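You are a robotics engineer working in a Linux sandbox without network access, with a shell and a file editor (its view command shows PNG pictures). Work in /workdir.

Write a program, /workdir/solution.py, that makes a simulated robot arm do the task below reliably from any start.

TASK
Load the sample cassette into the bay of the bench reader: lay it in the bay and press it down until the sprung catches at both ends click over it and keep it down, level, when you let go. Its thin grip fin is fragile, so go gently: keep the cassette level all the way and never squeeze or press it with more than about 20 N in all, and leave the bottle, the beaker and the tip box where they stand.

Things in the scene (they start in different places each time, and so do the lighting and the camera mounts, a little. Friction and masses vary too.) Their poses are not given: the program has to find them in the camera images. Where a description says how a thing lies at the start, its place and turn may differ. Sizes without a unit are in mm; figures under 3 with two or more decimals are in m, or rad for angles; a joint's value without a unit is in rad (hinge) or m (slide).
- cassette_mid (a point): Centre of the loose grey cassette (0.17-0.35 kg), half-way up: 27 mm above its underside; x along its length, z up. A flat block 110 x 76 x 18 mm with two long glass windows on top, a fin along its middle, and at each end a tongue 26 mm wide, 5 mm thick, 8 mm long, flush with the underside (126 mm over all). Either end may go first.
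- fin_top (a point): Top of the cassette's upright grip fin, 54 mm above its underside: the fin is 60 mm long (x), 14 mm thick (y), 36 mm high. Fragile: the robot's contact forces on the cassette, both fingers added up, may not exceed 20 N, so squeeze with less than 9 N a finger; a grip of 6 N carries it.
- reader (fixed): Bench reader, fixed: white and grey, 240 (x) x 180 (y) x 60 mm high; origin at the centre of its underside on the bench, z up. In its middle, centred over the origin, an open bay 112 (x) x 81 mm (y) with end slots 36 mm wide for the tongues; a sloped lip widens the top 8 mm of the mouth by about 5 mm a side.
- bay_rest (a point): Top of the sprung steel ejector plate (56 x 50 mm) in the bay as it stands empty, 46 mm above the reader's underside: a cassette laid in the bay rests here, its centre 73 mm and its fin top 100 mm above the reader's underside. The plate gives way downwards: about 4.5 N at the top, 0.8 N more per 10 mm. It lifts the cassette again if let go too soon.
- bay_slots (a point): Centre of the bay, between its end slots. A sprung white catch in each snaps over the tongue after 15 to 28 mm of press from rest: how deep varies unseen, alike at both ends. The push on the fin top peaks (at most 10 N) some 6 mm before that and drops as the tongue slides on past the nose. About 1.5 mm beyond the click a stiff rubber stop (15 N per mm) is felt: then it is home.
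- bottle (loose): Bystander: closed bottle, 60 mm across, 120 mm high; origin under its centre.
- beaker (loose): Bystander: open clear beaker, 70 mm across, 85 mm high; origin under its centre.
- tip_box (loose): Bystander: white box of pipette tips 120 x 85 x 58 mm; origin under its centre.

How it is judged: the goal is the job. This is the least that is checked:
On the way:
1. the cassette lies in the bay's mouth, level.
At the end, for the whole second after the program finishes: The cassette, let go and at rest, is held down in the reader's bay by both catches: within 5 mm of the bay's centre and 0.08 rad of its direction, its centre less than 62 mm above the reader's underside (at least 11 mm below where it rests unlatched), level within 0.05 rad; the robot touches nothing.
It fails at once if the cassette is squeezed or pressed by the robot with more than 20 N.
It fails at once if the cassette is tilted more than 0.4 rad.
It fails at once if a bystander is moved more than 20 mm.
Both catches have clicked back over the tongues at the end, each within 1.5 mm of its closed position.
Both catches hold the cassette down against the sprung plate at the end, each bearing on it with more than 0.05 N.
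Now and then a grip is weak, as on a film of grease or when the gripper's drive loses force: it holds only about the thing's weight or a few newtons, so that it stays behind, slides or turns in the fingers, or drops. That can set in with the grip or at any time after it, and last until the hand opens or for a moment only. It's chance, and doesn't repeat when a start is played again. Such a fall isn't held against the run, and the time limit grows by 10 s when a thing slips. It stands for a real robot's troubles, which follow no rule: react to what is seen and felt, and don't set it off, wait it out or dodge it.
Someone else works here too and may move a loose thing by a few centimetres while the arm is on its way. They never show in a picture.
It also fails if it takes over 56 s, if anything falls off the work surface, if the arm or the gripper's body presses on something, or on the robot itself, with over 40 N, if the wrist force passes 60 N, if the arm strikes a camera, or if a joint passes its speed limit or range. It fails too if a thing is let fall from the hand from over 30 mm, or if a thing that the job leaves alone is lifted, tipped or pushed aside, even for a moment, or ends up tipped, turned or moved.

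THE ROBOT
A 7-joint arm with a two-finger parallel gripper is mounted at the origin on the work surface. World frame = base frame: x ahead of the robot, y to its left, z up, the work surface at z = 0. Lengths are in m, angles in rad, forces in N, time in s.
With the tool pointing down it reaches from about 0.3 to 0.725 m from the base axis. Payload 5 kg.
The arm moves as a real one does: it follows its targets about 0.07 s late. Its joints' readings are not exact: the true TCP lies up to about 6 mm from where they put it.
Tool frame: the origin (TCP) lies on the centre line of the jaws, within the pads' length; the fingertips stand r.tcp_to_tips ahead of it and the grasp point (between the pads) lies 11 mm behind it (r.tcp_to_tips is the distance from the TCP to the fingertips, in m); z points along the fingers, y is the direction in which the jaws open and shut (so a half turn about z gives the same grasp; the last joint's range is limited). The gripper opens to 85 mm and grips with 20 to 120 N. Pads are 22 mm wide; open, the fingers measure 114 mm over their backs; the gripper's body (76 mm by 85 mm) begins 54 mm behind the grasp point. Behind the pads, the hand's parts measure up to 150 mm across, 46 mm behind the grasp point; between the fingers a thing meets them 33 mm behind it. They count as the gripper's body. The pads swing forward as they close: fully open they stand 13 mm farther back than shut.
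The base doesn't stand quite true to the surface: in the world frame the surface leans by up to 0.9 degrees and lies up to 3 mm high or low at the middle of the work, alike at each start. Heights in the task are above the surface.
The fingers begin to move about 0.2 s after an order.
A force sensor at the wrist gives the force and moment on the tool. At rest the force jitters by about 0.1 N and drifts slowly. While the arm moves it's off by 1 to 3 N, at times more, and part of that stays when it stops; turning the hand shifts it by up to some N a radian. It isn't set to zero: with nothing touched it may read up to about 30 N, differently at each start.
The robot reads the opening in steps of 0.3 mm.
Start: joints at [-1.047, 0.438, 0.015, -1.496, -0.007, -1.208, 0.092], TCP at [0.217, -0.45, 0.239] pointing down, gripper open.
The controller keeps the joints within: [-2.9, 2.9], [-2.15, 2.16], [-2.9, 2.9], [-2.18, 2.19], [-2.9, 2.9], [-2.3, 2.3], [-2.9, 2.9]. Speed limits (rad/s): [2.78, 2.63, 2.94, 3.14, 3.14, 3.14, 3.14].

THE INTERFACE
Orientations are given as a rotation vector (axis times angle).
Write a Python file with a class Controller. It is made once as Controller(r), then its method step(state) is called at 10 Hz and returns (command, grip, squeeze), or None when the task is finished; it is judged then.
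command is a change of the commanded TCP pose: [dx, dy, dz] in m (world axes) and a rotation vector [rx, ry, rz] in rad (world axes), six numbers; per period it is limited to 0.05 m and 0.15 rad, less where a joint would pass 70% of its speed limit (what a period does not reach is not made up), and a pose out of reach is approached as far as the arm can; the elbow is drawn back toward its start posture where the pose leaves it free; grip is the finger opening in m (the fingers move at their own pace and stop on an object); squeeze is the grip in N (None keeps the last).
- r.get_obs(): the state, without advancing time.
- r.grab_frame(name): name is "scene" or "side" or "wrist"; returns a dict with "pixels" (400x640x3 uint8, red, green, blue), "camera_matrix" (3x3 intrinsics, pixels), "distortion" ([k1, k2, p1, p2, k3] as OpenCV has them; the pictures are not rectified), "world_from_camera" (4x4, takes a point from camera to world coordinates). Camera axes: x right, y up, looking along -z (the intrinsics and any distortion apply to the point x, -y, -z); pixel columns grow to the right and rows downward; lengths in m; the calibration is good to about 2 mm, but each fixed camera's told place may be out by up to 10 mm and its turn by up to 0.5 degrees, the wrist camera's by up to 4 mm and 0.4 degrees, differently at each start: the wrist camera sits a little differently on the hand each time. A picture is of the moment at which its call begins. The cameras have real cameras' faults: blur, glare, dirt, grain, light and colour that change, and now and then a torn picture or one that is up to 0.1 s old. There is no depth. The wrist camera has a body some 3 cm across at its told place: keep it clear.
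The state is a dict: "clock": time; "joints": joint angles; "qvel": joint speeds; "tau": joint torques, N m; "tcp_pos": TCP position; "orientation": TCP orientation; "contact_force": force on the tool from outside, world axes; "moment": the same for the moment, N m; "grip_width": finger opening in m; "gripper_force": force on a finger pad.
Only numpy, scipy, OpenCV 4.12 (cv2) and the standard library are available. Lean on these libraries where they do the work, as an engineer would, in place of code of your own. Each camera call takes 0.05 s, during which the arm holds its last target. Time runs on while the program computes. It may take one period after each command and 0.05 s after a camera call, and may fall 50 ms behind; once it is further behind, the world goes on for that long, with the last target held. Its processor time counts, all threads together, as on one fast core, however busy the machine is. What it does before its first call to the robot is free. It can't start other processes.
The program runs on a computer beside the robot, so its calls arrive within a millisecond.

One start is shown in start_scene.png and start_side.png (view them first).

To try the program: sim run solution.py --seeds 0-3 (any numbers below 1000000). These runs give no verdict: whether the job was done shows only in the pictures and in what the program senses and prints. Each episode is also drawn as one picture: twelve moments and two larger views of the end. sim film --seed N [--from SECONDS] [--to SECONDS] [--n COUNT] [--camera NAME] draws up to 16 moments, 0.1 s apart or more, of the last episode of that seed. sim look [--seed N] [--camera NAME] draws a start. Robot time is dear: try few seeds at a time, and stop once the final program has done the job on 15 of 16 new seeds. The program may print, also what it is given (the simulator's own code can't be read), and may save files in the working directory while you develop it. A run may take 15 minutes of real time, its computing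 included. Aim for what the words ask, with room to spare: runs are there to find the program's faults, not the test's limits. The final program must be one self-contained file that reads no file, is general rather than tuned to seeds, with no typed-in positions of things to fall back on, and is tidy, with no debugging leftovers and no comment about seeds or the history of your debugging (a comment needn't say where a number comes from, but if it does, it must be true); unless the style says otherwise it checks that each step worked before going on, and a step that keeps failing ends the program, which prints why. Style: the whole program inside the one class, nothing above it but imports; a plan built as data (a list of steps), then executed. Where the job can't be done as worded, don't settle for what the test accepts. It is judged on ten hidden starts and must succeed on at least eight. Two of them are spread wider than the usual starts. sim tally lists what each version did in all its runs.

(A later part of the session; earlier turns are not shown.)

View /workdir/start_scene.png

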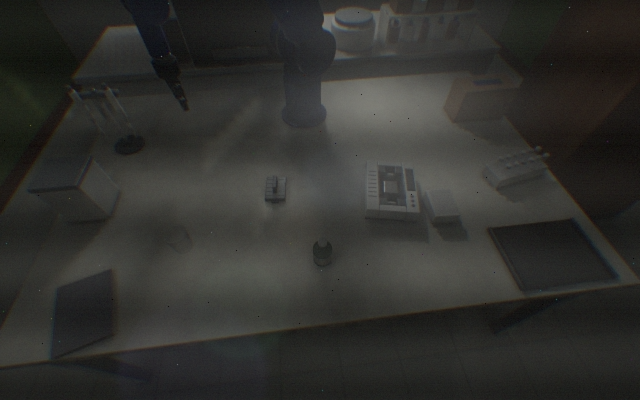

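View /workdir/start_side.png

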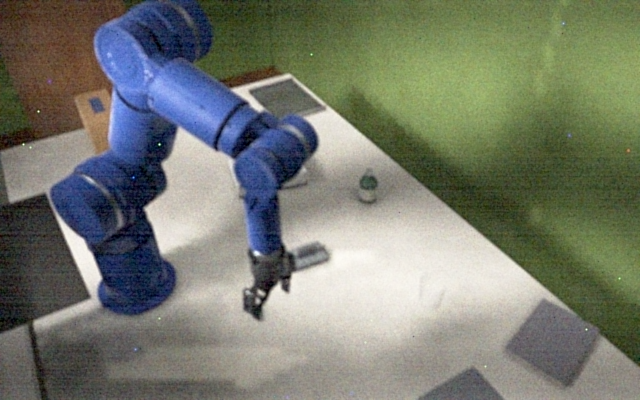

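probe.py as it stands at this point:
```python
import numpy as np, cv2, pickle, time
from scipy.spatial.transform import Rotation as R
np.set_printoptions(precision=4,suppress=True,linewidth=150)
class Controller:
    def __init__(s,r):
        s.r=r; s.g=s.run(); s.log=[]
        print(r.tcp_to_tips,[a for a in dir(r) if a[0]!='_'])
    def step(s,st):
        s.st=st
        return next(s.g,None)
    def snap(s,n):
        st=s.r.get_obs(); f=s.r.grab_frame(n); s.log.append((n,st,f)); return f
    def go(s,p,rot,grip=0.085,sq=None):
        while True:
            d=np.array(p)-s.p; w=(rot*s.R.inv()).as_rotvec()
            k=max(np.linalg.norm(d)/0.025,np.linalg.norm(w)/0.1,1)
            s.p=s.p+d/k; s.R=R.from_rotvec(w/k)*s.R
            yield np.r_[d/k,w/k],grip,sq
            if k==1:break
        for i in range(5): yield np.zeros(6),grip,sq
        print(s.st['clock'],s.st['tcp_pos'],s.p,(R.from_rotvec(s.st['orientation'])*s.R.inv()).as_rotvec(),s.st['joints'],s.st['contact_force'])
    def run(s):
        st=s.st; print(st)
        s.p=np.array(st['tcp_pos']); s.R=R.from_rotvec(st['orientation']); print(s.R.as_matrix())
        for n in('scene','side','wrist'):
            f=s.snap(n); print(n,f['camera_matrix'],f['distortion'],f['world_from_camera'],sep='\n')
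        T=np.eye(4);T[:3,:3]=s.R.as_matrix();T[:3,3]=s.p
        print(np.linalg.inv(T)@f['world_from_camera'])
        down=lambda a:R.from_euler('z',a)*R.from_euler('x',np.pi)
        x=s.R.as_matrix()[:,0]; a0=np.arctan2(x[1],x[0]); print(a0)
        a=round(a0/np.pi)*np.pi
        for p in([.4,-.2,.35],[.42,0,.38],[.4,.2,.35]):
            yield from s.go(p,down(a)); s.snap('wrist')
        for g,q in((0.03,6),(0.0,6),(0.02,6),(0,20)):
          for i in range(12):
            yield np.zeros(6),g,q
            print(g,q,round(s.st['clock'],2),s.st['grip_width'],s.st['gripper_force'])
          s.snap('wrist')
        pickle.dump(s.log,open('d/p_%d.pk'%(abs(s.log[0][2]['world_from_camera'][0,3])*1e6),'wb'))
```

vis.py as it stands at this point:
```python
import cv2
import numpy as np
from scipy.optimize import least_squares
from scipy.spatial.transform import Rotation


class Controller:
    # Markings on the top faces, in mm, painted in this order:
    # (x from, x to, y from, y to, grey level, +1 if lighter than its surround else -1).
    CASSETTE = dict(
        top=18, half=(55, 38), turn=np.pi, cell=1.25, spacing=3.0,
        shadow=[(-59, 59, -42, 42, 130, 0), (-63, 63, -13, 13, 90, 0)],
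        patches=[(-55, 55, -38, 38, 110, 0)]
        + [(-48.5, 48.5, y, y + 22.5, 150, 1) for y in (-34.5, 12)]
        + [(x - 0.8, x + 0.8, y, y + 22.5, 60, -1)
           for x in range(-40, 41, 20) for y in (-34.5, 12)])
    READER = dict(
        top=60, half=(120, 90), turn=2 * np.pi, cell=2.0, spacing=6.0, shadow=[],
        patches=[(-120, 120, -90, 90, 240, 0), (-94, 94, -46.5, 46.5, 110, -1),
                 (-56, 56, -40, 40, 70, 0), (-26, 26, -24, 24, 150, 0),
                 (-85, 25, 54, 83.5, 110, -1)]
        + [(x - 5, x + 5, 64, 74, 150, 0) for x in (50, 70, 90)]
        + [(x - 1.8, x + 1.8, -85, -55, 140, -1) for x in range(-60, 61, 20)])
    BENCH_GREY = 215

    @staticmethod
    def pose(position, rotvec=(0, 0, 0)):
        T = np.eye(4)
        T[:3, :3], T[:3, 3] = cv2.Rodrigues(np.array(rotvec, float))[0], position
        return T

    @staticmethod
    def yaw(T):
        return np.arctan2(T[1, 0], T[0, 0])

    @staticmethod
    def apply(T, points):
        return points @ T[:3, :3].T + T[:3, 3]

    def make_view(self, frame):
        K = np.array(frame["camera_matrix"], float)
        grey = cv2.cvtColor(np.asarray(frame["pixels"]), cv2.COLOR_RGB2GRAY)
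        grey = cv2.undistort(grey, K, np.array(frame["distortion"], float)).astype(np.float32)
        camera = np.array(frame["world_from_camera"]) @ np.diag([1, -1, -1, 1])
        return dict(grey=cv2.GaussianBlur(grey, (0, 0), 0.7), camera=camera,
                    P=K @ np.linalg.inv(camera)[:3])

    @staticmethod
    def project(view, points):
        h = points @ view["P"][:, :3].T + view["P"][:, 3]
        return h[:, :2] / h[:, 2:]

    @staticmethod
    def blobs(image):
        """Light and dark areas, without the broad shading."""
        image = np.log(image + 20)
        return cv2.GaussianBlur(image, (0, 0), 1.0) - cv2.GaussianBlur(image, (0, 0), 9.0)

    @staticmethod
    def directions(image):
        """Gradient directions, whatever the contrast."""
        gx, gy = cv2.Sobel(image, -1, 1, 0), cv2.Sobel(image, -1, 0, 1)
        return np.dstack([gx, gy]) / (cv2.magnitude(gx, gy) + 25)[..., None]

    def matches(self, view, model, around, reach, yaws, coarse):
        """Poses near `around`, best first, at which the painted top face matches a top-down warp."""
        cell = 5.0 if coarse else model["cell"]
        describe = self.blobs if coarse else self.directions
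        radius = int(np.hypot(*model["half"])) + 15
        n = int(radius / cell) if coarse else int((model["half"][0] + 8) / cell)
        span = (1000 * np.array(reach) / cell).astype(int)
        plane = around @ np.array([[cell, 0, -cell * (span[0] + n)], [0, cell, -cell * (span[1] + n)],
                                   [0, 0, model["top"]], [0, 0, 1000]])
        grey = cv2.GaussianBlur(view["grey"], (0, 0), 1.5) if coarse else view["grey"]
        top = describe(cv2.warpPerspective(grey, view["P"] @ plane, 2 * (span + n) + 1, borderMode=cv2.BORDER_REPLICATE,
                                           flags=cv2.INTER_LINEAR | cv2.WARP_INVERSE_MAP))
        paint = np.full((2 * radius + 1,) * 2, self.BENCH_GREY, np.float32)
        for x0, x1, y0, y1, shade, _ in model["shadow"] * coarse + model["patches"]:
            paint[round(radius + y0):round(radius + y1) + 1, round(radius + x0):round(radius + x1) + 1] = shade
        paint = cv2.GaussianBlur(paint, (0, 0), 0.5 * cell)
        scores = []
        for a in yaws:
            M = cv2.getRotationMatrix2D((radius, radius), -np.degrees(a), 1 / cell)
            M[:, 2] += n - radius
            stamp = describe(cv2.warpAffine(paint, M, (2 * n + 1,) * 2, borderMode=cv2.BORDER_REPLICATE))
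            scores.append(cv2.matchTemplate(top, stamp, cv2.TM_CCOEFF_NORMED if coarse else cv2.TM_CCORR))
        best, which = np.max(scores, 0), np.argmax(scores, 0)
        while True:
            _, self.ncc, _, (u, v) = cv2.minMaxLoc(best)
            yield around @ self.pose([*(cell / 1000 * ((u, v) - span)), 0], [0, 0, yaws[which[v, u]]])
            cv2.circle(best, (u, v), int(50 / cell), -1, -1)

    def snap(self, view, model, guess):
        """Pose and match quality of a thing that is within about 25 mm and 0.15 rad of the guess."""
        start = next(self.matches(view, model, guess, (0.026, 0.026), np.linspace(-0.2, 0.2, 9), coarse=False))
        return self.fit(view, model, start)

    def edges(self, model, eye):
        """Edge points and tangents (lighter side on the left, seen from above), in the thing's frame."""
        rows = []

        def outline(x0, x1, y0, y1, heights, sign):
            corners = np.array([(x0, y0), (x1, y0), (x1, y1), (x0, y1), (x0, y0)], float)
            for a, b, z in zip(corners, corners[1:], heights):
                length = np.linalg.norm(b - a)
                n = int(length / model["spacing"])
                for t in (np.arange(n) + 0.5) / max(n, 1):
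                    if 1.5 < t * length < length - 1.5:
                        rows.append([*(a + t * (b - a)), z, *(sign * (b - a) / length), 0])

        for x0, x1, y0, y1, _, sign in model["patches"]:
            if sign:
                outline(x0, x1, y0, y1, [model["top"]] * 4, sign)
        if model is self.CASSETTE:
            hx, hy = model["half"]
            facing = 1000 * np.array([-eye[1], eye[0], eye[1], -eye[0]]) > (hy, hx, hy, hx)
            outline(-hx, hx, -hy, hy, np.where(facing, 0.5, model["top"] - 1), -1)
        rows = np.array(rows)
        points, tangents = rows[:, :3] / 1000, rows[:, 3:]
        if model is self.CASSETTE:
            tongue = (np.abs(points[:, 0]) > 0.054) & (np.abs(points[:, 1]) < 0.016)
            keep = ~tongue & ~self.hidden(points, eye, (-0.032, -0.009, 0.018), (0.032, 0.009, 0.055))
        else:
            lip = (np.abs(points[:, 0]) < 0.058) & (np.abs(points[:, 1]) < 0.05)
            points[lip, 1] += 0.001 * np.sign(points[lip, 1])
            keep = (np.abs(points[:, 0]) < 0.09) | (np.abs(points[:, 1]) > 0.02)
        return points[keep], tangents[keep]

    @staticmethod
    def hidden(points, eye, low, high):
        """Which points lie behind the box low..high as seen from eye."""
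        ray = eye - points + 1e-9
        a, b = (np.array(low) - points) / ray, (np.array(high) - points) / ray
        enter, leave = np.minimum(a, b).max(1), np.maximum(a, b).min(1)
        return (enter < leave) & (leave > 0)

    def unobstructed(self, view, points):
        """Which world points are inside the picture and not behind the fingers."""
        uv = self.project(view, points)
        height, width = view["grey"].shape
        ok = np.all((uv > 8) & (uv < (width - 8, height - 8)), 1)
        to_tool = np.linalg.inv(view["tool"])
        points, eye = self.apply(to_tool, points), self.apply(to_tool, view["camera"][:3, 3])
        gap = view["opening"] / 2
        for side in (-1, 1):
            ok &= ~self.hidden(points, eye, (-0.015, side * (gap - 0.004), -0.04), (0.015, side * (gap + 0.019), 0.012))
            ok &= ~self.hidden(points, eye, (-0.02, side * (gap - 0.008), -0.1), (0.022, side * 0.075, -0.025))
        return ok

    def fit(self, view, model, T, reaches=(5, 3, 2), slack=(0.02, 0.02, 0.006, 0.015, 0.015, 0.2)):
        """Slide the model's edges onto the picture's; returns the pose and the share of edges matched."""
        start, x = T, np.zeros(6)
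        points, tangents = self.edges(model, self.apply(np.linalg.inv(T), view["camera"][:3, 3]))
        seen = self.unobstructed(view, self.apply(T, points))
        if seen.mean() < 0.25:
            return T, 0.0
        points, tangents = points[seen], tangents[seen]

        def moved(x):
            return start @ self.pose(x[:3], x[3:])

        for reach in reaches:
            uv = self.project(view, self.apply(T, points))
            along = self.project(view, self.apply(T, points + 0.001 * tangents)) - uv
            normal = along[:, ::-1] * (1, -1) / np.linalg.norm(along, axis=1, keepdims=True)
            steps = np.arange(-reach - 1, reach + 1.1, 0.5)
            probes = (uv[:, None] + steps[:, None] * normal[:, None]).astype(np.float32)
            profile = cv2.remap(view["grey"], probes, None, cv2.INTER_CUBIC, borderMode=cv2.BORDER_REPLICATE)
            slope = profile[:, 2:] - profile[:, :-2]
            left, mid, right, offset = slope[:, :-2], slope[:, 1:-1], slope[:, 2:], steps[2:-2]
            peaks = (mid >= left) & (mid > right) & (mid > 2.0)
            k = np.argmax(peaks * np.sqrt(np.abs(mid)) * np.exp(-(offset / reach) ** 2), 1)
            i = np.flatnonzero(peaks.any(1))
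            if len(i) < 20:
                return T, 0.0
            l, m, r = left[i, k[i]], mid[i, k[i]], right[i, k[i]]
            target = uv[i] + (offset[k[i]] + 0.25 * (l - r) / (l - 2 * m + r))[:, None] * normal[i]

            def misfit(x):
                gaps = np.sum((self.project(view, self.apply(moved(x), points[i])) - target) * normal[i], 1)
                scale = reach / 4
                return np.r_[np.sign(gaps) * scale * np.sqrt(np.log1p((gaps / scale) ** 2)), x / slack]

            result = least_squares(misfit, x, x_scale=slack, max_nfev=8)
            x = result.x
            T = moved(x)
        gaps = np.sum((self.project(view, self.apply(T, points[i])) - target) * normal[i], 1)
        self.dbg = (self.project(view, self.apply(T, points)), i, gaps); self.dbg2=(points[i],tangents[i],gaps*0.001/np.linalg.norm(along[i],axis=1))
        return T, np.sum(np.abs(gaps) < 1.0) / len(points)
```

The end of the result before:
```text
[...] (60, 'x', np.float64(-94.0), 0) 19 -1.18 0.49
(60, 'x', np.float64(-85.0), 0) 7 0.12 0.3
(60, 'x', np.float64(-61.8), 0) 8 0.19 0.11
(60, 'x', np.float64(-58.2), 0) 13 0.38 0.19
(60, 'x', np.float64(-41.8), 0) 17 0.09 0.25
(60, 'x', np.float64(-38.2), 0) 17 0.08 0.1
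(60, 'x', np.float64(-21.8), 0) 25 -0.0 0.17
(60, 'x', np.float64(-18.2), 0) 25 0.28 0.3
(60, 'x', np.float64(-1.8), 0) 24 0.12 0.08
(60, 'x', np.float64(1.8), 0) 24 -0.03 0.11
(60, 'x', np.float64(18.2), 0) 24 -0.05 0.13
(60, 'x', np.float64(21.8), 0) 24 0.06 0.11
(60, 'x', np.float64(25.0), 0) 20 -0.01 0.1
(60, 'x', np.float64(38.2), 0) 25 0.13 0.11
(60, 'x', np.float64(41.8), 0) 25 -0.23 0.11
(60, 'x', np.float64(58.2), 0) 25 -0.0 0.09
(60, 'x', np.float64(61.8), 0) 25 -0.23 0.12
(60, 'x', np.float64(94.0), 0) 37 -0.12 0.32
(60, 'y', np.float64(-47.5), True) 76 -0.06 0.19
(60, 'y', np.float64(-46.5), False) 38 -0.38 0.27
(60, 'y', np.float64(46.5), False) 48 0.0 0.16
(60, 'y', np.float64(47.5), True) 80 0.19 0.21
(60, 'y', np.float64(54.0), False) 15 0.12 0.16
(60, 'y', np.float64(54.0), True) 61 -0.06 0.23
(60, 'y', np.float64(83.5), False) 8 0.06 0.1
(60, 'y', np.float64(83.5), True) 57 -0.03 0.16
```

```bash
cd /workdir; python3 - <<'E'
s=open('probe.py').read()
s=s[:s.index('    def run(s):')]+'''    def tick(s,dz,g,tag):
        s.p=s.p+[0,0,dz]
        yield np.r_[0,0,dz,0,0,0],g,20
        st=s.st
        print(tag,'%.2f g %.2f w %.2f gf %.2f z %.2f'%(st['clock'],g*1e3,st['grip_width']*1e3,st['gripper_force'],s.p[2]*1e3),((st['tcp_pos']-s.p)*1e3).round(2),(st['contact_force']-s.f0).round(2))
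    def run(s):
        st=s.st
        s.p=np.array(st['tcp_pos']); s.R=R.from_rotvec(st['orientation'])
        down=lambda a:R.from_euler('z',a)*R.from_euler('x',np.pi)
        C=[.5294,.119];B=[.5475,-.2503]
        yield from s.go(C+[.2],down(.41),.04)
        yield from s.go(C+[.036],down(.41),.04)
        s.f0=s.st['contact_force']
        for i in range(6): yield from s.tick(0,.016,'a')
        g=.0146
        while s.st['gripper_force']<5 and g>.012:
            g-=.00005
            for i in range(3): yield from s.tick(0,g,'c')
        for i in range(6): yield from s.tick(0,g,'h')
        for i in range(8): yield from s.tick(.003,g,'l')
        yield from s.go(C+[.12],down(.41),g); s.snap('wrist'); yield from s.tick(0,g,'h')
        yield from s.go(B+[.12],down(-.337),g); s.snap('wrist'); yield from s.tick(0,g,'h')
        yield from s.go(B+[.098],down(-.337),g); s.snap('wrist')
        s.f0=s.st['contact_force']
        for i in range(25):
            yield from s.tick(-.001,g,'d')
            if (s.st['contact_force']-s.f0)[2]>4.5:break
        for i in range(6): yield from s.tick(0,.03,'o')
        yield from s.go(B+[.12],down(-.337),.03); s.snap('wrist')
        yield from s.go(B+[.113],down(-.337),0); s.snap('wrist')
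        s.f0=s.st['contact_force']
        for i in range(100):
            yield from s.tick(-.0005,0,'p')
            if (s.st['contact_force']-s.f0)[2]>12:break
        for i in range(4): yield from s.tick(0,0,'w')
        for i in range(8): yield from s.tick(.001,0,'u')
        yield from s.go(B+[.13],down(-.337),0.05); s.snap('wrist')
        pickle.dump(s.log,open('d/p3.pk','wb'))
'''
open('probe3.py','w').write(s)
E
sim run probe3.py --seeds 0
```

```text
seed 0: ran (28.5 s)
  peaks (forces smoothed over 0.04 s; joint_speed as a share of its limit): {'wrist_N': 24.4, 'joint_speed': 0.2}
  printed:
    0.008 ['Unreachable', 'get_obs', 'grab_frame', 'tcp_to_tips']
    3.2 [0.5301 0.1185 0.2026] [0.5294 0.119  0.2   ] [ 0.0005 -0.0055  0.    ] [ 0.0836  0.4933  0.3245 -1.513  -0.1673 -1.1572  0.029 ] [ 1.3097  4.4393 -9.3562]
    4.4 [0.5267 0.1175 0.0351] [0.5294 0.119  0.036 ] [-0.0021  0.0045  0.0005] [ 0.1861  0.7464  0.1718 -1.6365 -0.167  -0.778   0.0229] [ 0.8792  4.8313 -9.323 ]
    a 4.50 g 16.00 w 40.04 gf 0.00 z 36.00 [-1.43 -1.03  0.13] [ 0.79 -0.02 -0.28]
    a 4.60 g 16.00 w 40.04 gf 0.00 z 36.00 [-0.12 -0.49  1.14] [ 0.94  0.19 -0.15]
    a 4.70 g 16.00 w 26.79 gf 0.00 z 36.00 [ 0.45 -0.3   1.83] [ 0.32 -0.24 -0.09]
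    a 4.80 g 16.00 w 16.07 gf 0.00 z 36.00 [ 0.89 -0.22  2.46] [ 0.5  -0.2  -0.41]
    a 4.90 g 16.00 w 16.07 gf 0.00 z 36.00 [ 1.39 -0.1   3.1 ] [ 0.75 -0.21 -0.12]
    a 5.00 g 16.00 w 16.07 gf 0.00 z 36.00 [1.75 0.02 3.51] [ 0.5  -0.11  0.  ]
    c 5.10 g 14.55 w 16.07 gf 0.00 z 36.00 [ 1.4  -0.02  2.65] [ 0.12 -0.08 -0.58]
    c 5.20 g 14.55 w 16.07 gf 0.00 z 36.00 [ 0.77 -0.13  1.37] [ 0.39 -0.62 -0.56]
    c 5.30 g 14.55 w 14.66 gf 0.06 z 36.00 [ 0.49 -0.1   0.69] [ 0.7  -0.03 -0.23]
    c 5.40 g 14.50 w 14.66 gf 0.25 z 36.00 [ 0.5  -0.1   0.57] [-0.14  0.38  0.01]
    c 5.50 g 14.50 w 14.66 gf 0.22 z 36.00 [ 0.55 -0.11  0.6 ] [-0.21  0.02 -0.58]
    c 5.60 g 14.50 w 14.38 gf 0.24 z 36.00 [ 0.63 -0.1   0.6 ] [-0.27 -0.18 -0.05]
    c 5.70 g 14.45 w 14.38 gf 0.27 z 36.00 [ 0.73 -0.06  0.58] [-0.34  0.28  0.21]
    c 5.80 g 14.45 w 14.38 gf 0.28 z 36.00 [ 0.8  -0.03  0.55] [-0.12  0.21  0.1 ]
    c 5.90 g 14.45 w 14.38 gf 0.27 z 36.00 [ 0.86 -0.01  0.53] [-0.12  0.09  0.28]
    c 6.00 g 14.40 w 14.38 gf 0.25 z 36.00 [ 0.92 -0.    0.52] [0.23 0.2  0.32]
    c 6.10 g 14.40 w 14.38 gf 0.24 z 36.00 [0.99 0.01 0.52] [-0.03  0.38  0.21]
    c 6.20 g 14.40 w 14.38 gf 0.23 z 36.00 [1.06 0.04 0.52] [-0.07  0.17  0.04]
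    c 6.30 g 14.35 w 14.38 gf 0.14 z 36.00 [ 0.7  -0.11  0.54] [ 0.29 -0.13 -0.05]
    c 6.40 g 14.35 w 14.38 gf 0.14 z 36.00 [ 0.53 -0.18  0.57] [ 0.69  0.23 -0.14]
    c 6.50 g 14.35 w 14.38 gf 0.13 z 36.00 [ 0.38 -0.23  0.56] [ 0.69  0.45 -0.06]
    c 6.60 g 14.30 w 14.38 gf 0.16 z 36.00 [ 0.27 -0.28  0.54] [0.78 0.25 0.06]
    c 6.70 g 14.30 w 14.38 gf 0.14 z 36.00 [ 0.21 -0.29  0.53] [0.86 0.35 0.07]
    c 6.80 g 14.30 w 14.38 gf 0.17 z 36.00 [ 0.18 -0.29  0.53] [0.81 0.48 0.19]
    c 6.90 g 14.25 w 14.38 gf 0.20 z 36.00 [ 0.16 -0.29  0.53] [0.62 0.3  0.29]
    c 7.00 g 14.25 w 14.38 gf 0.21 z 36.00 [ 0.16 -0.3   0.53] [0.85 0.87 0.1 ]
    c 7.10 g 14.25 w 14.38 gf 0.25 z 36.00 [ 0.15 -0.28  0.53] [0.87 0.85 0.25]
    c 7.20 g 14.20 w 14.38 gf 0.29 z 36.00 [ 0.15 -0.28  0.53] [0.9  0.88 0.21]
    c 7.30 g 14.20 w 14.38 gf 0.31 z 36.00 [ 0.15 -0.28  0.54] [0.96 0.88 0.4 ]
    c 7.40 g 14.20 w 14.10 gf 0.31 z 36.00 [ 0.12 -0.3   0.53] [0.82 0.68 0.46]
    c 7.50 g 14.15 w 14.10 gf 0.34 z 36.00 [ 0.12 -0.3   0.53] [0.87 0.62 0.59]
    c 7.60 g 14.15 w 14.10 gf 0.36 z 36.00 [ 0.12 -0.31  0.53] [0.73 0.77 0.66]
    c 7.70 g 14.15 w 14.10 gf 0.40 z 36.00 [ 0.11 -0.31  0.53] [0.67 0.82 0.8 ]
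    c 7.80 g 14.10 w 14.10 gf 0.41 z 36.00 [ 0.11 -0.31  0.53] [0.88 1.05 0.76]
    c 7.90 g 14.10 w 14.10 gf 0.43 z 36.00 [ 0.11 -0.31  0.53] [0.55 1.06 0.73]
    c 8.00 g 14.10 w 14.10 gf 0.44 z 36.00 [ 0.1  -0.32  0.52] [0.62 1.03 0.85]
    c 8.10 g 14.05 w 14.10 gf 0.46 z 36.00 [ 0.1  -0.32  0.52] [0.8  1.25 1.08]
    c 8.20 g 14.05 w 14.10 gf 0.47 z 36.00 [ 0.1  -0.32  0.52] [0.69 0.91 0.93]
    c 8.30 g 14.05 w 14.10 gf 1.12 z 36.00 [ 0.1  -0.32  0.53] [0.67 1.06 0.87]
    c 8.40 g 14.00 w 14.10 gf 1.16 z 36.00 [ 0.1  -0.32  0.53] [0.42 0.89 1.29]
    c 8.50 g 14.00 w 14.10 gf 1.18 z 36.00 [ 0.1  -0.32  0.53] [0.57 1.21 1.42]
    c 8.60 g 14.00 w 14.10 gf 2.04 z 36.00 [ 0.1  -0.32  0.54] [0.22 1.13 1.76]
    c 8.70 g 13.95 w 14.10 gf 2.09 z 36.00 [ 0.1  -0.31  0.54] [0.29 1.24 1.86]
    c 8.80 g 13.95 w 14.10 gf 2.11 z 36.00 [ 0.1  -0.32  0.54] [0.13 1.14 2.27]
    c 8.90 g 13.95 w 14.10 gf 3.05 z 36.00 [ 0.1  -0.31  0.54] [-0.23  1.27  2.32]
    c 9.00 g 13.90 w 14.10 gf 3.11 z 36.00 [ 0.1  -0.31  0.54] [-0.2   1.35  2.7 ]
    c 9.10 g 13.90 w 14.10 gf 3.15 z 36.00 [ 0.1  -0.31  0.54] [-0.28  1.6   3.05]
    c 9.20 g 13.90 w 14.10 gf 4.14 z 36.00 [ 0.1  -0.31  0.55] [-0.4   1.43  3.24]
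    c 9.30 g 13.85 w 14.10 gf 4.20 z 36.00 [ 0.1  -0.31  0.55] [-0.46  1.43  3.7 ]
    c 9.40 g 13.85 w 14.10 gf 4.24 z 36.00 [ 0.1  -0.31  0.55] [-0.41  1.46  3.96]
    c 9.50 g 13.85 w 14.10 gf 5.19 z 36.00 [ 0.12 -0.33  0.56] [-0.72  1.32  3.84]
    h 9.60 g 13.85 w 14.10 gf 5.29 z 36.00 [ 0.14 -0.35  0.55] [-0.74  1.28  4.94]
    h 9.70 g 13.85 w 14.10 gf 5.34 z 36.00 [ 0.16 -0.36  0.55] [-1.14  1.14  5.33]
    h 9.80 g 13.85 w 14.10 gf 5.33 z 36.00 [ 0.17 -0.37  0.56] [-1.16  1.3   5.15]
    h 9.90 g 13.85 w 14.10 gf 5.33 z 36.00 [ 0.19 -0.38  0.56] [-1.37  1.22  5.35]
    h 10.00 g 13.85 w 14.10 gf 5.32 z 36.00 [ 0.21 -0.39  0.56] [-1.22  0.93  5.55]
    h 10.10 g 13.85 w 14.10 gf 5.31 z 36.00 [ 0.23 -0.4   0.56] [-1.47  0.75  5.76]
    l 10.20 g 13.85 w 13.82 gf 3.87 z 39.00 [-0.39 -0.65 -2.33] [ 0.63  0.3  -2.06]
    l 10.30 g 13.85 w 13.82 gf 3.90 z 42.00 [-1.89 -1.07 -4.98] [ 0.83 -0.44 -1.67]
    l 10.40 g 13.85 w 13.82 gf 3.75 z 45.00 [-2.69 -1.19 -6.43] [ 0.06  0.2  -2.66]
    l 10.50 g 13.85 w 13.82 gf 3.75 z 48.00 [-1.86 -0.91 -4.98] [ 0.83 -0.37 -1.83]
    l 10.60 g 13.85 w 13.82 gf 3.76 z 51.00 [-0.54 -0.55 -2.67] [ 1.28 -0.44 -2.11]
    l 10.70 g 13.85 w 13.82 gf 3.76 z 54.00 [ 0.1  -0.38 -1.44] [ 1.52 -0.5  -1.64]
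    l 10.80 g 13.85 w 13.82 gf 3.76 z 57.00 [ 0.1  -0.35 -1.31] [-0.08 -0.83 -2.34]
    l 10.90 g 13.85 w 13.82 gf 3.76 z 60.00 [-0.03 -0.36 -1.51] [ 1.07 -0.36 -2.46]
    11.7 [0.5307 0.1181 0.1216] [0.5294 0.119  0.12  ] [-0.001  -0.0044 -0.0005] [ 0.2759  0.6508  0.0365 -1.5161 -0.0295 -0.9713 -0.0874] [  1.3717   4.5649 -11.8844]
    h 11.85 g 13.85 w 13.82 gf 3.79 z 120.00 [1.18 0.32 1.36] [ 0.38 -0.37 -2.12]
    13.85 [ 0.5475 -0.2491  0.1192] [ 0.5475 -0.2503  0.12  ] [0.0014 0.0013 0.002 ] [-0.3453  0.7952 -0.0207 -1.2523  0.0176 -1.096  -0.0323] [  1.6051   5.4062 -11.5757]
    h 14.00 g 13.85 w 13.82 gf 3.80 z 120.00 [0.97 2.51 0.57] [ 1.06  1.09 -2.04]
    14.6 [ 0.548  -0.2507  0.0987] [ 0.5475 -0.2503  0.098 ] [-0.0004 -0.0011  0.0001] [-0.362   0.8117  0.007  -1.2822 -0.0059 -1.0465 -0.0168] [  2.0636   5.7643 -11.5366]
    d 14.75 g 13.85 w 13.82 gf 3.80 z 97.00 [ 0.07 -0.17  0.65] [-0.28 -0.41 -0.08]
    d 14.85 g 13.85 w 13.82 gf 3.80 z 96.00 [-0.12 -0.39  0.8 ] [-0.33 -0.45 -0.27]
    d 14.95 g 13.85 w 13.82 gf 3.80 z 95.00 [-0.02 -0.25  0.9 ] [-0.28 -0.43 -0.42]
    d 15.05 g 13.85 w 13.82 gf 3.80 z 94.00 [ 0.15 -0.21  1.1 ] [-0.17 -0.5   0.16]
    d 15.15 g 13.85 w 13.82 gf 3.80 z 93.00 [ 0.21 -0.33  1.36] [-0.67 -0.04 -0.22]
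    d 15.25 g 13.85 w 13.82 gf 3.80 z 92.00 [ 0.27 -0.44  1.66] [-0.07 -0.08 -0.05]
    d 15.35 g 13.85 w 13.82 gf 3.80 z 91.00 [ 0.39 -0.47  1.96] [-0.02 -0.66 -0.24]
    d 15.45 g 13.85 w 13.82 gf 3.80 z 90.00 [ 0.54 -0.49  2.29] [ 0.17 -0.06 -0.02]
    d 15.55 g 13.85 w 13.82 gf 3.80 z 89.00 [ 0.67 -0.54  2.64] [-0.21 -0.79 -0.45]
    d 15.65 g 13.85 w 13.82 gf 3.80 z 88.00 [ 0.74 -0.58  2.78] [ 0.47 -0.98 -0.28]
    d 15.75 g 13.85 w 13.82 gf 4.17 z 87.00 [ 0.35 -0.45  2.03] [-1.15  0.16  2.12]
    d 15.85 g 13.85 w 13.82 gf 4.50 z 86.00 [-0.47 -0.23  1.33] [-4.63  2.07  4.74]
    o 15.95 g 30.00 w 13.82 gf 4.57 z 86.00 [-0.85 -0.09  0.27] [-5.25  2.52  4.87]
    o 16.05 g 30.00 w 13.82 gf 4.59 z 86.00 [-0.95 -0.05 -0.05] [-5.78  2.14  5.17]
    o 16.15 g 30.00 w 27.35 gf 0.00 z 86.00 [ 0.22 -0.42 -0.17] [-0.1  -0.27  2.09]
    o 16.25 g 30.00 w 29.89 gf 0.00 z 86.00 [ 0.46 -0.4  -0.29] [ 0.22 -0.41  2.21]
    o 16.35 g 30.00 w 29.89 gf 0.00 z 86.00 [-0.11 -0.21 -0.82] [-0.09 -0.4   2.16]
    o 16.45 g 30.00 w 29.89 gf 0.00 z 86.00 [-0.48 -0.09 -1.22] [-0.45 -0.35  2.05]
    17.15 [ 0.5484 -0.2508  0.1213] [ 0.5475 -0.2503  0.12  ] [-0.0013 -0.0036 -0.    ] [-0.3959  0.7669  0.0683 -1.2861 -0.0535 -1.0865  0.0155] [ 1.7644  5.2687 -9.4433]
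    17.8 [ 0.5474 -0.2505  0.1134] [ 0.5475 -0.2503  0.113 ] [-0.     -0.0002 -0.    ] [-0.3998  0.775   0.0749 -1.2955 -0.0596 -1.073   0.0198] [ 1.9128  5.6606 -9.3094]
    p 17.95 g 0.00 w 0.00 gf 0.00 z 112.50 [-0.05 -0.3   0.6 ] [-0.13  0.23  0.04]
    p 18.05 g 0.00 w 0.00 gf 0.00 z 112.00 [ 0.03 -0.35  0.79] [-0.03 -0.24  0.05]
    p 18.15 g 0.00 w 0.00 gf 0.00 z 111.50 [ 0.09 -0.3   0.94] [-0.01 -0.23 -0.09]
    p 18.25 g 0.00 w 0.00 gf 0.00 z 111.00 [ 0.19 -0.33  1.14] [-0.31 -0.41 -0.03]
    p 18.35 g 0.00 w 0.00 gf 0.00 z 110.50 [ 0.28 -0.4   1.37] [ 0.13 -0.26 -0.01]
    p 18.45 g 0.00 w 0.00 gf 0.00 z 110.00 [ 0.34 -0.45  1.59] [-0.23 -0.31 -0.03]
    p 18.55 g 0.00 w 0.00 gf 0.00 z 109.50 [ 0.4  -0.46  1.7 ] [-0.11 -0.11  0.32]
    p 18.65 g 0.00 w 0.00 gf 0.00 z 109.00 [ 0.21 -0.37  1.11] [-0.09  0.1  -0.66]
    p 18.75 g 0.00 w 0.00 gf 0.00 z 108.50 [ 0.03 -0.29  0.65] [ 0.05 -0.29  0.09]
    p 18.85 g 0.00 w 0.00 gf 0.00 z 108.00 [ 0.03 -0.29  0.63] [-0.05 -0.04 -0.08]
    p 18.95 g 0.00 w 0.00 gf 0.00 z 107.50 [ 0.1  -0.33  0.79] [ 0.14 -0.02 -0.26]
    p 19.05 g 0.00 w 0.00 gf 0.00 z 107.00 [ 0.13 -0.34  0.88] [ 0.19 -0.43  0.03]
    p 19.15 g 0.00 w 0.00 gf 0.90 z 106.50 [ 0.13 -0.35  0.89] [ 0.05 -0.28  1.88]
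    p 19.25 g 0.00 w 0.00 gf 0.94 z 106.00 [ 0.15 -0.36  0.94] [-0.56  0.17  1.99]
    p 19.35 g 0.00 w 0.00 gf 0.96 z 105.50 [ 0.14 -0.36  0.92] [-0.19 -0.05  1.55]
    p 19.45 g 0.00 w 0.00 gf 0.98 z 105.00 [ 0.14 -0.35  0.88] [-0.47  0.2   2.  ]
    p 19.55 g 0.00 w 0.00 gf 1.00 z 104.50 [ 0.14 -0.35  0.86] [-0.1  -0.12  1.6 ]
    p 19.65 g 0.00 w 0.00 gf 1.02 z 104.00 [ 0.14 -0.34  0.85] [0.02 0.22 2.06]
    p 19.75 g 0.00 w 0.00 gf 1.04 z 103.50 [ 0.14 -0.34  0.85] [-0.19 -0.12  2.12]
    p 19.85 g 0.00 w 0.00 gf 1.06 z 103.00 [ 0.14 -0.34  0.84] [-0.16 -0.13  1.9 ]
    p 19.95 g 0.00 w 0.00 gf 1.08 z 102.50 [ 0.14 -0.34  0.84] [-0.08 -0.29  2.36]
    p 20.05 g 0.00 w 0.00 gf 1.10 z 102.00 [ 0.14 -0.34  0.84] [-0.09 -0.17  1.88]
    p 20.15 g 0.00 w 0.00 gf 1.12 z 101.50 [ 0.14 -0.34  0.84] [ 0.37 -0.33  2.56]
    p 20.25 g 0.00 w 0.00 gf 1.14 z 101.00 [ 0.14 -0.34  0.84] [0.08 0.06 2.33]
    p 20.35 g 0.00 w 0.00 gf 1.16 z 100.50 [ 0.14 -0.33  0.84] [0.14 0.06 2.29]
    p 20.45 g 0.00 w 0.00 gf 1.18 z 100.00 [ 0.14 -0.33  0.84] [0.17 0.09 2.42]
    p 20.55 g 0.00 w 0.00 gf 1.20 z 99.50 [ 0.14 -0.33  0.84] [ 0.19 -0.12  2.28]
    p 20.65 g 0.00 w 0.00 gf 1.22 z 99.00 [ 0.14 -0.33  0.84] [ 0.48 -0.03  2.42]
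    p 20.75 g 0.00 w 0.00 gf 1.24 z 98.50 [ 0.14 -0.33  0.84] [ 0.29 -0.05  2.33]
    p 20.85 g 0.00 w 0.00 gf 1.26 z 98.00 [ 0.14 -0.33  0.84] [ 0.34 -0.18  2.87]
    p 20.95 g 0.00 w 0.00 gf 1.28 z 97.50 [ 0.14 -0.33  0.84] [0.25 0.02 2.7 ]
    p 21.05 g 0.00 w 0.00 gf 1.30 z 97.00 [ 0.14 -0.33  0.84] [0.28 0.01 2.71]
    p 21.15 g 0.00 w 0.00 gf 1.32 z 96.50 [ 0.14 -0.33  0.84] [0.65 0.26 2.61]
    p 21.25 g 0.00 w 0.00 gf 1.34 z 96.00 [ 0.13 -0.33  0.84] [0.74 0.05 2.71]
    p 21.35 g 0.00 w 0.00 gf 1.36 z 95.50 [ 0.13 -0.33  0.84] [ 0.42 -0.02  2.84]
    p 21.45 g 0.00 w 0.00 gf 1.38 z 95.00 [ 0.14 -0.33  0.84] [0.67 0.01 2.87]
    p 21.55 g 0.00 w 0.00 gf 1.40 z 94.50 [ 0.14 -0.33  0.84] [-0.06  0.55  2.9 ]
    p 21.65 g 0.00 w 0.00 gf 1.42 z 94.00 [ 0.13 -0.33  0.84] [0.6  0.67 2.86]
    p 21.75 g 0.00 w 0.00 gf 1.44 z 93.50 [ 0.13 -0.32  0.83] [0.55 0.79 2.74]
    p 21.85 g 0.00 w 0.00 gf 1.46 z 93.00 [ 0.13 -0.32  0.84] [1.07 0.19 3.33]
    p 21.95 g 0.00 w 0.00 gf 1.48 z 92.50 [ 0.14 -0.32  0.84] [0.64 0.27 3.05]
    p 22.05 g 0.00 w 0.00 gf 1.50 z 92.00 [ 0.13 -0.33  0.84] [0.57 0.2  3.15]
    p 22.15 g 0.00 w 0.00 gf 1.60 z 91.50 [ 0.13 -0.32  0.84] [0.39 0.44 3.  ]
    p 22.25 g 0.00 w 0.00 gf 2.07 z 91.00 [ 0.13 -0.33  0.86] [0.29 0.25 4.15]
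    p 22.35 g 0.00 w 0.00 gf 2.29 z 90.50 [ 0.15 -0.34  0.91] [0.33 1.   4.42]
    p 22.45 g 0.00 w 0.00 gf 2.37 z 90.00 [ 0.15 -0.34  0.91] [0.46 0.73 4.8 ]
    p 22.55 g 0.00 w 0.00 gf 2.45 z 89.50 [ 0.15 -0.34  0.88] [0.37 0.46 4.53]
    p 22.65 g 0.00 w 0.00 gf 2.53 z 89.00 [ 0.15 -0.34  0.87] [0.28 0.41 5.24]
    p 22.75 g 0.00 w 0.00 gf 2.61 z 88.50 [ 0.15 -0.34  0.87] [0.55 0.67 5.19]
    p 22.85 g 0.00 w 0.00 gf 2.69 z 88.00 [ 0.16 -0.34  0.88] [0.83 0.87 5.2 ]
    p 22.95 g 0.00 w 0.00 gf 2.77 z 87.50 [ 0.16 -0.34  0.89] [0.25 0.88 5.53]
    p 23.05 g 0.00 w 0.00 gf 2.85 z 87.00 [ 0.17 -0.34  0.9 ] [0.08 0.52 6.15]
    p 23.15 g 0.00 w 0.00 gf 2.93 z 86.50 [ 0.17 -0.34  0.91] [0.43 0.84 5.89]
    p 23.25 g 0.00 w 0.00 gf 3.01 z 86.00 [ 0.17 -0.34  0.92] [0.4  0.73 6.1 ]
    p 23.35 g 0.00 w 0.00 gf 3.08 z 85.50 [ 0.18 -0.34  0.93] [0.51 0.91 6.19]
    p 23.45 g 0.00 w 0.00 gf 3.16 z 85.00 [ 0.18 -0.35  0.94] [0.1  0.74 6.39]
    p 23.55 g 0.00 w 0.00 gf 2.25 z 84.50 [ 0.17 -0.31  0.88] [0.78 0.5  4.58]
    p 23.65 g 0.00 w 0.00 gf 2.28 z 84.00 [ 0.16 -0.3   0.82] [ 0.52 -0.2   4.37]
    p 23.75 g 0.00 w 0.00 gf 2.30 z 83.50 [ 0.16 -0.29  0.81] [0.32 0.15 4.61]
    p 23.85 g 0.00 w 0.00 gf 2.32 z 83.00 [ 0.17 -0.27  0.82] [ 0.86 -0.02  4.71]
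    p 23.95 g 0.00 w 0.00 gf 2.33 z 82.50 [ 0.12 -0.4   0.85] [1.6  1.14 4.55]
    p 24.05 g 0.00 w 0.00 gf 2.36 z 82.00 [ 0.12 -0.38  0.84] [0.96 1.11 4.43]
    p 24.15 g 0.00 w 0.00 gf 2.38 z 81.50 [ 0.13 -0.35  0.84] [1.   0.58 4.98]
    p 24.25 g 0.00 w 0.00 gf 2.40 z 81.00 [ 0.14 -0.32  0.83] [1.3  0.35 4.92]
    p 24.35 g 0.00 w 0.00 gf 2.42 z 80.50 [ 0.15 -0.3   0.83] [ 0.96 -0.08  4.97]
    p 24.45 g 0.00 w 0.00 gf 2.34 z 80.00 [ 0.15 -0.27  0.82] [ 0.86 -0.67  4.74]
    p 24.55 g 0.00 w 0.00 gf 2.43 z 79.50 [ 0.11 -0.4   0.84] [1.53 1.02 4.84]
    p 24.65 g 0.00 w 0.00 gf 2.48 z 79.00 [ 0.12 -0.37  0.83] [0.83 1.01 5.14]
    p 24.75 g 0.00 w 0.00 gf 1.98 z 78.50 [ 0.01 -0.32  0.79] [ 0.13 -0.33  4.02]
    p 24.85 g 0.00 w 0.00 gf 2.06 z 78.00 [ 0.01 -0.29  0.74] [ 0.23 -0.48  4.  ]
    p 24.95 g 0.00 w 0.00 gf 2.08 z 77.50 [ 0.03 -0.27  0.75] [ 0.09 -0.69  3.98]
    p 25.05 g 0.00 w 0.00 gf 4.23 z 77.00 [ 0.06 -0.27  0.83] [-0.57 -0.83  8.24]
    p 25.15 g 0.00 w 0.00 gf 5.91 z 76.50 [ 0.09 -0.27  1.09] [-2.08 -0.56 11.68]
    p 25.25 g 0.00 w 0.00 gf 9.61 z 76.00 [ 0.07 -0.37  1.36] [-2.57  2.59 19.14]
    w 25.35 g 0.00 w 0.00 gf 11.89 z 76.00 [ 0.08 -0.38  1.33] [-3.68  3.32 23.73]
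    w 25.45 g 0.00 w 0.00 gf 11.92 z 76.00 [ 0.08 -0.38  1.32] [-3.47  3.44 23.85]
    w 25.55 g 0.00 w 0.00 gf 11.92 z 76.00 [ 0.08 -0.38  1.32] [-3.59  3.17 23.79]
    w 25.65 g 0.00 w 0.00 gf 11.92 z 76.00 [ 0.07 -0.38  1.32] [-3.43  3.4  23.82]
    u 25.75 g 0.00 w 0.00 gf 11.92 z 77.00 [ 0.08 -0.38  0.32] [-3.51  3.29 23.87]
    u 25.85 g 0.00 w 0.00 gf 11.92 z 78.00 [ 0.08 -0.38 -0.68] [-3.55  3.4  23.77]
    u 25.95 g 0.00 w 0.00 gf 11.92 z 79.00 [ 0.08 -0.38 -1.67] [-3.51  3.59 23.82]
    u 26.05 g 0.00 w 0.00 gf 11.92 z 80.00 [ 0.08 -0.38 -2.68] [-3.48  3.5  23.86]
    u 26.15 g 0.00 w 0.00 gf 11.91 z 81.00 [ 0.08 -0.38 -3.68] [-3.6   3.31 23.76]
    u 26.25 g 0.00 w 0.00 gf 11.92 z 82.00 [ 0.08 -0.38 -4.68] [-3.32  3.55 23.82]
    u 26.35 g 0.00 w 0.00 gf 10.42 z 83.00 [ 0.01 -0.36 -5.66] [ 1.62  1.55 20.92]
    u 26.45 g 0.00 w 0.00 gf 9.68 z 84.00 [-0.09 -0.32 -6.64] [ 5.87 -0.15 19.35]
    27.15 [ 0.5463 -0.2508  0.1289] [ 0.5475 -0.2503  0.13  ] [-0.0014  0.0022  0.0004] [-0.4167  0.7488  0.1053 -1.2927 -0.0825 -1.1058  0.0348] [ 1.8862  5.46   -9.4946]
seed 0 drawn, picture: /workdir/pics/film_3_0.png
1 run
```

```bash
cd /workdir; sed -i 's/(-48.5, 48.5, y/(-48, 48, y/; s/half=(55, 38)/half=(54.2, 38)/' vis.py; cat > t3.py <<'E'
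exec(open('t1.py').read().split("v=V(L[1])")[0])
L=pickle.load(open('d/p3.pk','rb'))
B=c.pose((.5475,-.2503,0),(0,0,-.337))
F=np.diag([1,-1,-1,1.])
for k,l in enumerate(L):
    v=V(l)
    R_,q=c.fit(v,c.READER,B)
    g=v['tool']@F@c.pose((0,0,-.036)) if k<3 else B@c.pose((0,0,.046 if k<5 else .018))
    T,s=c.fit(v,c.CASSETTE,g,slack=(.01,.01,.01,.05,.05,.1)); draw(v)
    print(k,show(R_),round(q,2),'hand',show(F@np.linalg.inv(v['tool'])@T),round(s,2),'\n    rel',show(np.linalg.inv(R_)@T))
cv2.imwrite('m.png',grid(ims,2))
E
python3 t3.py
```

View /workdir/m.png

```text
0 [ 547.5   -250.3      0.       0.       0.      -0.337] 0.0 hand [ -1.2659  -0.4551 -35.2573  -0.0072   0.074    0.0068] 0.87 
    rel [-138.1271  341.0004   86.3385   -0.0098    0.0704    0.7531]
1 [ 547.9081 -250.3757    0.3241    0.0095   -0.0082   -0.3377] 0.89 hand [ -1.3338  -0.3065 -35.4987   0.0052   0.0753   0.0055] 0.72 
    rel [-1.5106  1.6245 83.3902 -0.0033  0.0853  0.0074]
2 [ 547.4551 -250.3616    0.8652    0.0106    0.0002   -0.3362] 0.97 hand [ -1.29    -0.768  -34.6443  -0.0151   0.0825   0.0083] 0.68 
    rel [-0.6686 -0.2598 63.2006 -0.0258  0.0811  0.0067]
3 [ 547.5341 -250.2768    0.7303    0.013    -0.0031   -0.3368] 0.98 hand [ -2.9193  -0.1471 -76.5176   0.0142   0.035   -0.0007] 0.73 
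    rel [-1.5265  0.1571 44.0689  0.0011  0.0344 -0.0014]
4 [ 547.6051 -250.2701    0.6859    0.0136   -0.0029   -0.3374] 0.99 hand [ -1.5991  -0.1239 -68.4379   0.0183   0.0314  -0.0009] 0.67 
    rel [-1.5456  0.1743 44.2831  0.0047  0.0341 -0.0011]
5 [ 546.9835 -250.1796    1.0435    0.0127    0.0059   -0.3364] 0.98 hand [  -1.6372    0.998  -111.8729    0.019     0.0264   -0.0027] 0.72 
    rel [-2.3751  0.1643 15.9437  0.0043  0.0221 -0.0033]
```

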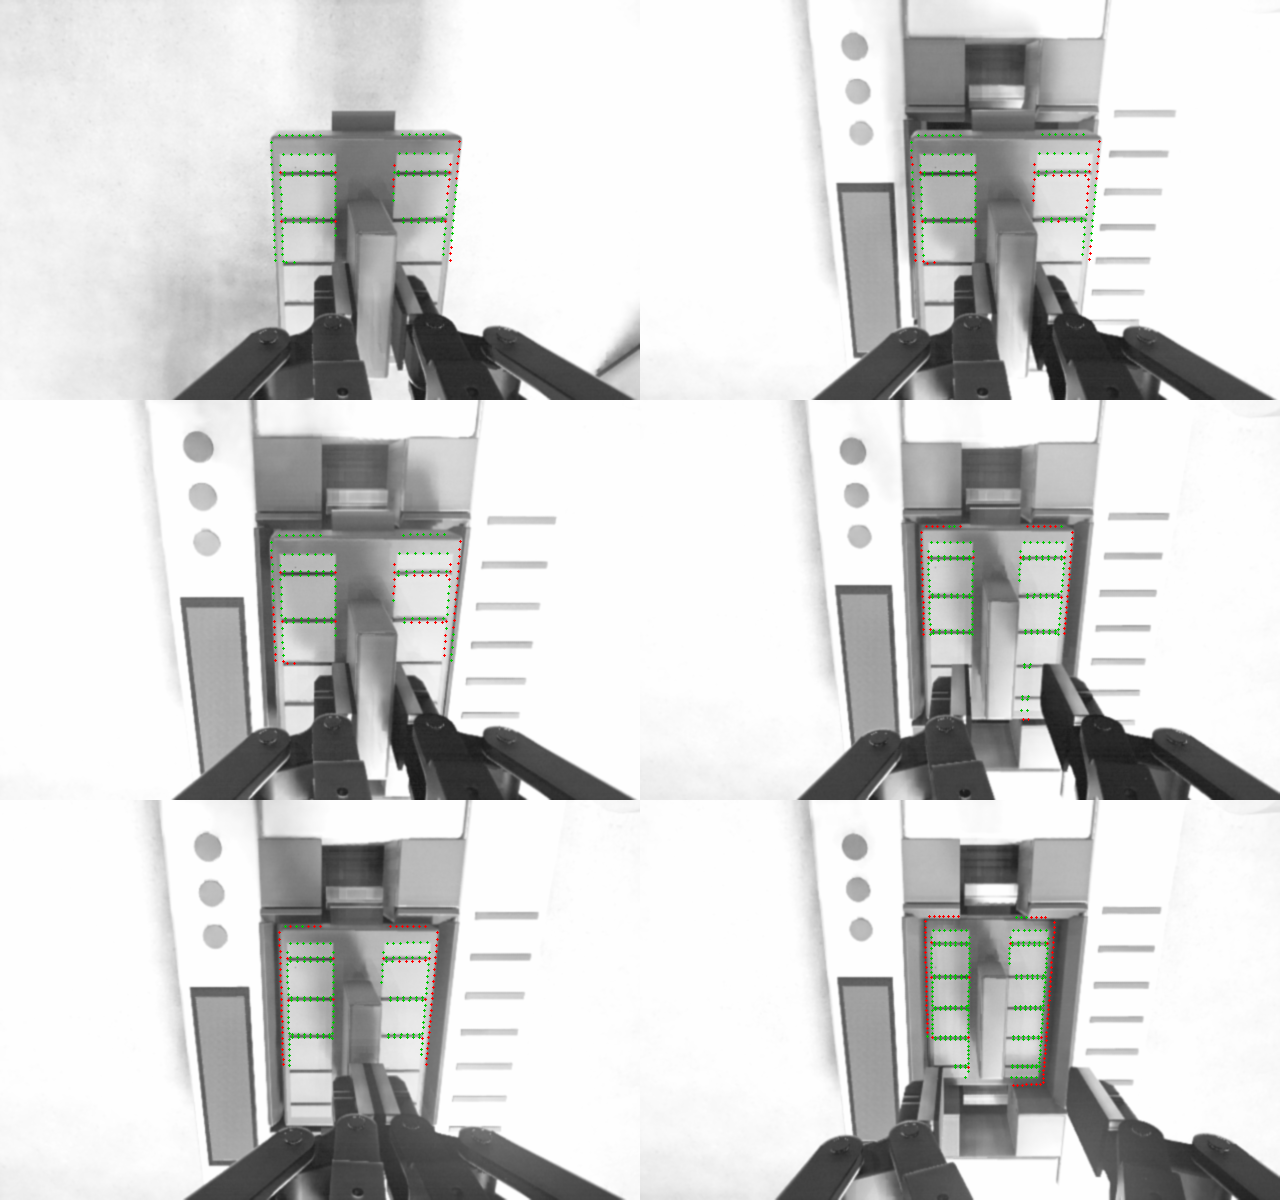

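```bash
cd /workdir; sed -i 's/y + 22.5/y + 22/g; s/(-34.5, 12)/(-34, 12)/g' vis.py; cat > t4.py <<'E'
exec(open('t1.py').read().split("v=V(L[1])")[0])
C=c.pose((.5294,.119,0),(0,0,.41))
for k in(5,6,7,8,9):
    v=V(L[k]); T,s=c.fit(v,c.CASSETTE,C,slack=(.01,.01,.01,.05,.05,.1));print(show(T),s)
for k in(6,7,8,9):
    v=V(L[k]); T,s=c.fit(v,c.CASSETTE,c.pose((0,0,0),(.009,0,0))@C,slack=(.01,.01,.01,.001,.001,.1));print(show(T),s);acc()
for k in sorted(A): print(k,len(A[k]),round(np.median(A[k]),2),round(np.std(A[k]),2))
E
python3 t4.py; python3 t3.py
```

```text
[528.8562 118.9228   0.5297  -0.0004   0.018    0.4121] 0.9642857142857143
[529.2292 119.0791   0.8225   0.007    0.0151   0.4111] 0.915625
[529.4438 119.1076   1.0704   0.0069   0.0157   0.4121] 0.8783269961977186
[529.533  119.0936   1.1405   0.0056   0.0156   0.412 ] 0.7979274611398963
[528.9997 120.3954   2.3548  -0.0148   0.0865   0.416 ] 0.8159509202453987
[529.6766 119.339    1.4375   0.0083  -0.0033   0.4111] 0.9184952978056427
[530.0161 119.4408   1.8845   0.0082  -0.0034   0.4119] 0.8973384030418251
[530.2956 119.538    2.3007   0.0082  -0.0034   0.4117] 0.7305699481865285
[530.5543 121.6329   0.7104   0.0083  -0.0035   0.4118] 0.78125
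(0, 'x', np.float64(54.2), 0) 18 -1.13 0.74
(17, 'x', np.float64(-54.2), 0) 16 0.28 0.05
(17, 'y', np.float64(-38.0), 0) 87 0.28 0.21
(17, 'y', np.float64(38.0), 0) 76 -0.29 0.16
(18, 'x', np.float64(-48.0), 0) 20 -0.39 0.08
(18, 'x', np.float64(-40.8), 0) 22 -0.29 0.08
(18, 'x', np.float64(-39.2), 0) 22 -0.08 0.08
(18, 'x', np.float64(-20.8), 0) 25 -0.12 0.04
(18, 'x', np.float64(-19.2), 0) 25 -0.04 0.07
(18, 'x', np.float64(-0.8), 0) 29 -0.01 0.1
(18, 'x', np.float64(0.8), 0) 29 0.02 0.07
(18, 'x', np.float64(19.2), 0) 50 0.05 0.14
(18, 'x', np.float64(20.8), 0) 52 0.05 0.1
(18, 'x', np.float64(39.2), 0) 56 0.19 0.15
(18, 'x', np.float64(40.8), 0) 56 0.05 0.06
(18, 'x', np.float64(48.0), 0) 56 -0.07 0.07
(18, 'y', np.float64(-34.0), 0) 62 -0.21 0.25
(18, 'y', np.float64(-12.0), 0) 22 0.04 0.24
(18, 'y', np.float64(12.0), 0) 92 0.06 0.21
(18, 'y', np.float64(34.0), 0) 56 0.02 0.19
0 [ 547.5   -250.3      0.       0.       0.      -0.337] 0.0 hand [ -1.1999  -0.4671 -34.5994  -0.0125   0.079    0.0076] 0.84 
    rel [-138.0734  341.036    86.9966   -0.0152    0.0754    0.7539]
1 [ 547.9081 -250.3757    0.3241    0.0095   -0.0082   -0.3377] 0.89 hand [ -1.2375  -0.183  -34.5134   0.002    0.0821   0.0046] 0.66 
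    rel [-1.405   1.7566 84.3734 -0.0065  0.092   0.0065]
2 [ 547.4551 -250.3616    0.8652    0.0106    0.0002   -0.3362] 0.97 hand [  1.6981  -0.2606 -34.4448  -0.0013  -0.0255   0.0095] 0.75 
    rel [ 2.3195  0.2476 63.3991 -0.0119 -0.0269  0.009 ]
3 [ 547.5341 -250.2768    0.7303    0.013    -0.0031   -0.3368] 0.98 hand [ -1.7508  -0.1797 -74.872    0.0028   0.006    0.0023] 0.72 
    rel [-0.3591  0.1456 45.7155 -0.0102  0.0054  0.002 ]
4 [ 547.6051 -250.2701    0.6859    0.0136   -0.0029   -0.3374] 0.99 hand [ -0.2393  -0.0353 -66.7694   0.0097  -0.0045   0.0012] 0.66 
    rel [-0.1815  0.286  45.9465 -0.0039 -0.0018  0.0016]
5 [ 546.9835 -250.1796    1.0435    0.0127    0.0059   -0.3364] 0.98 hand [  -0.3838    0.9279 -109.564     0.0073   -0.0027    0.001 ] 0.78 
    rel [-1.1316  0.1281 18.2588 -0.0075 -0.007   0.0008]
```

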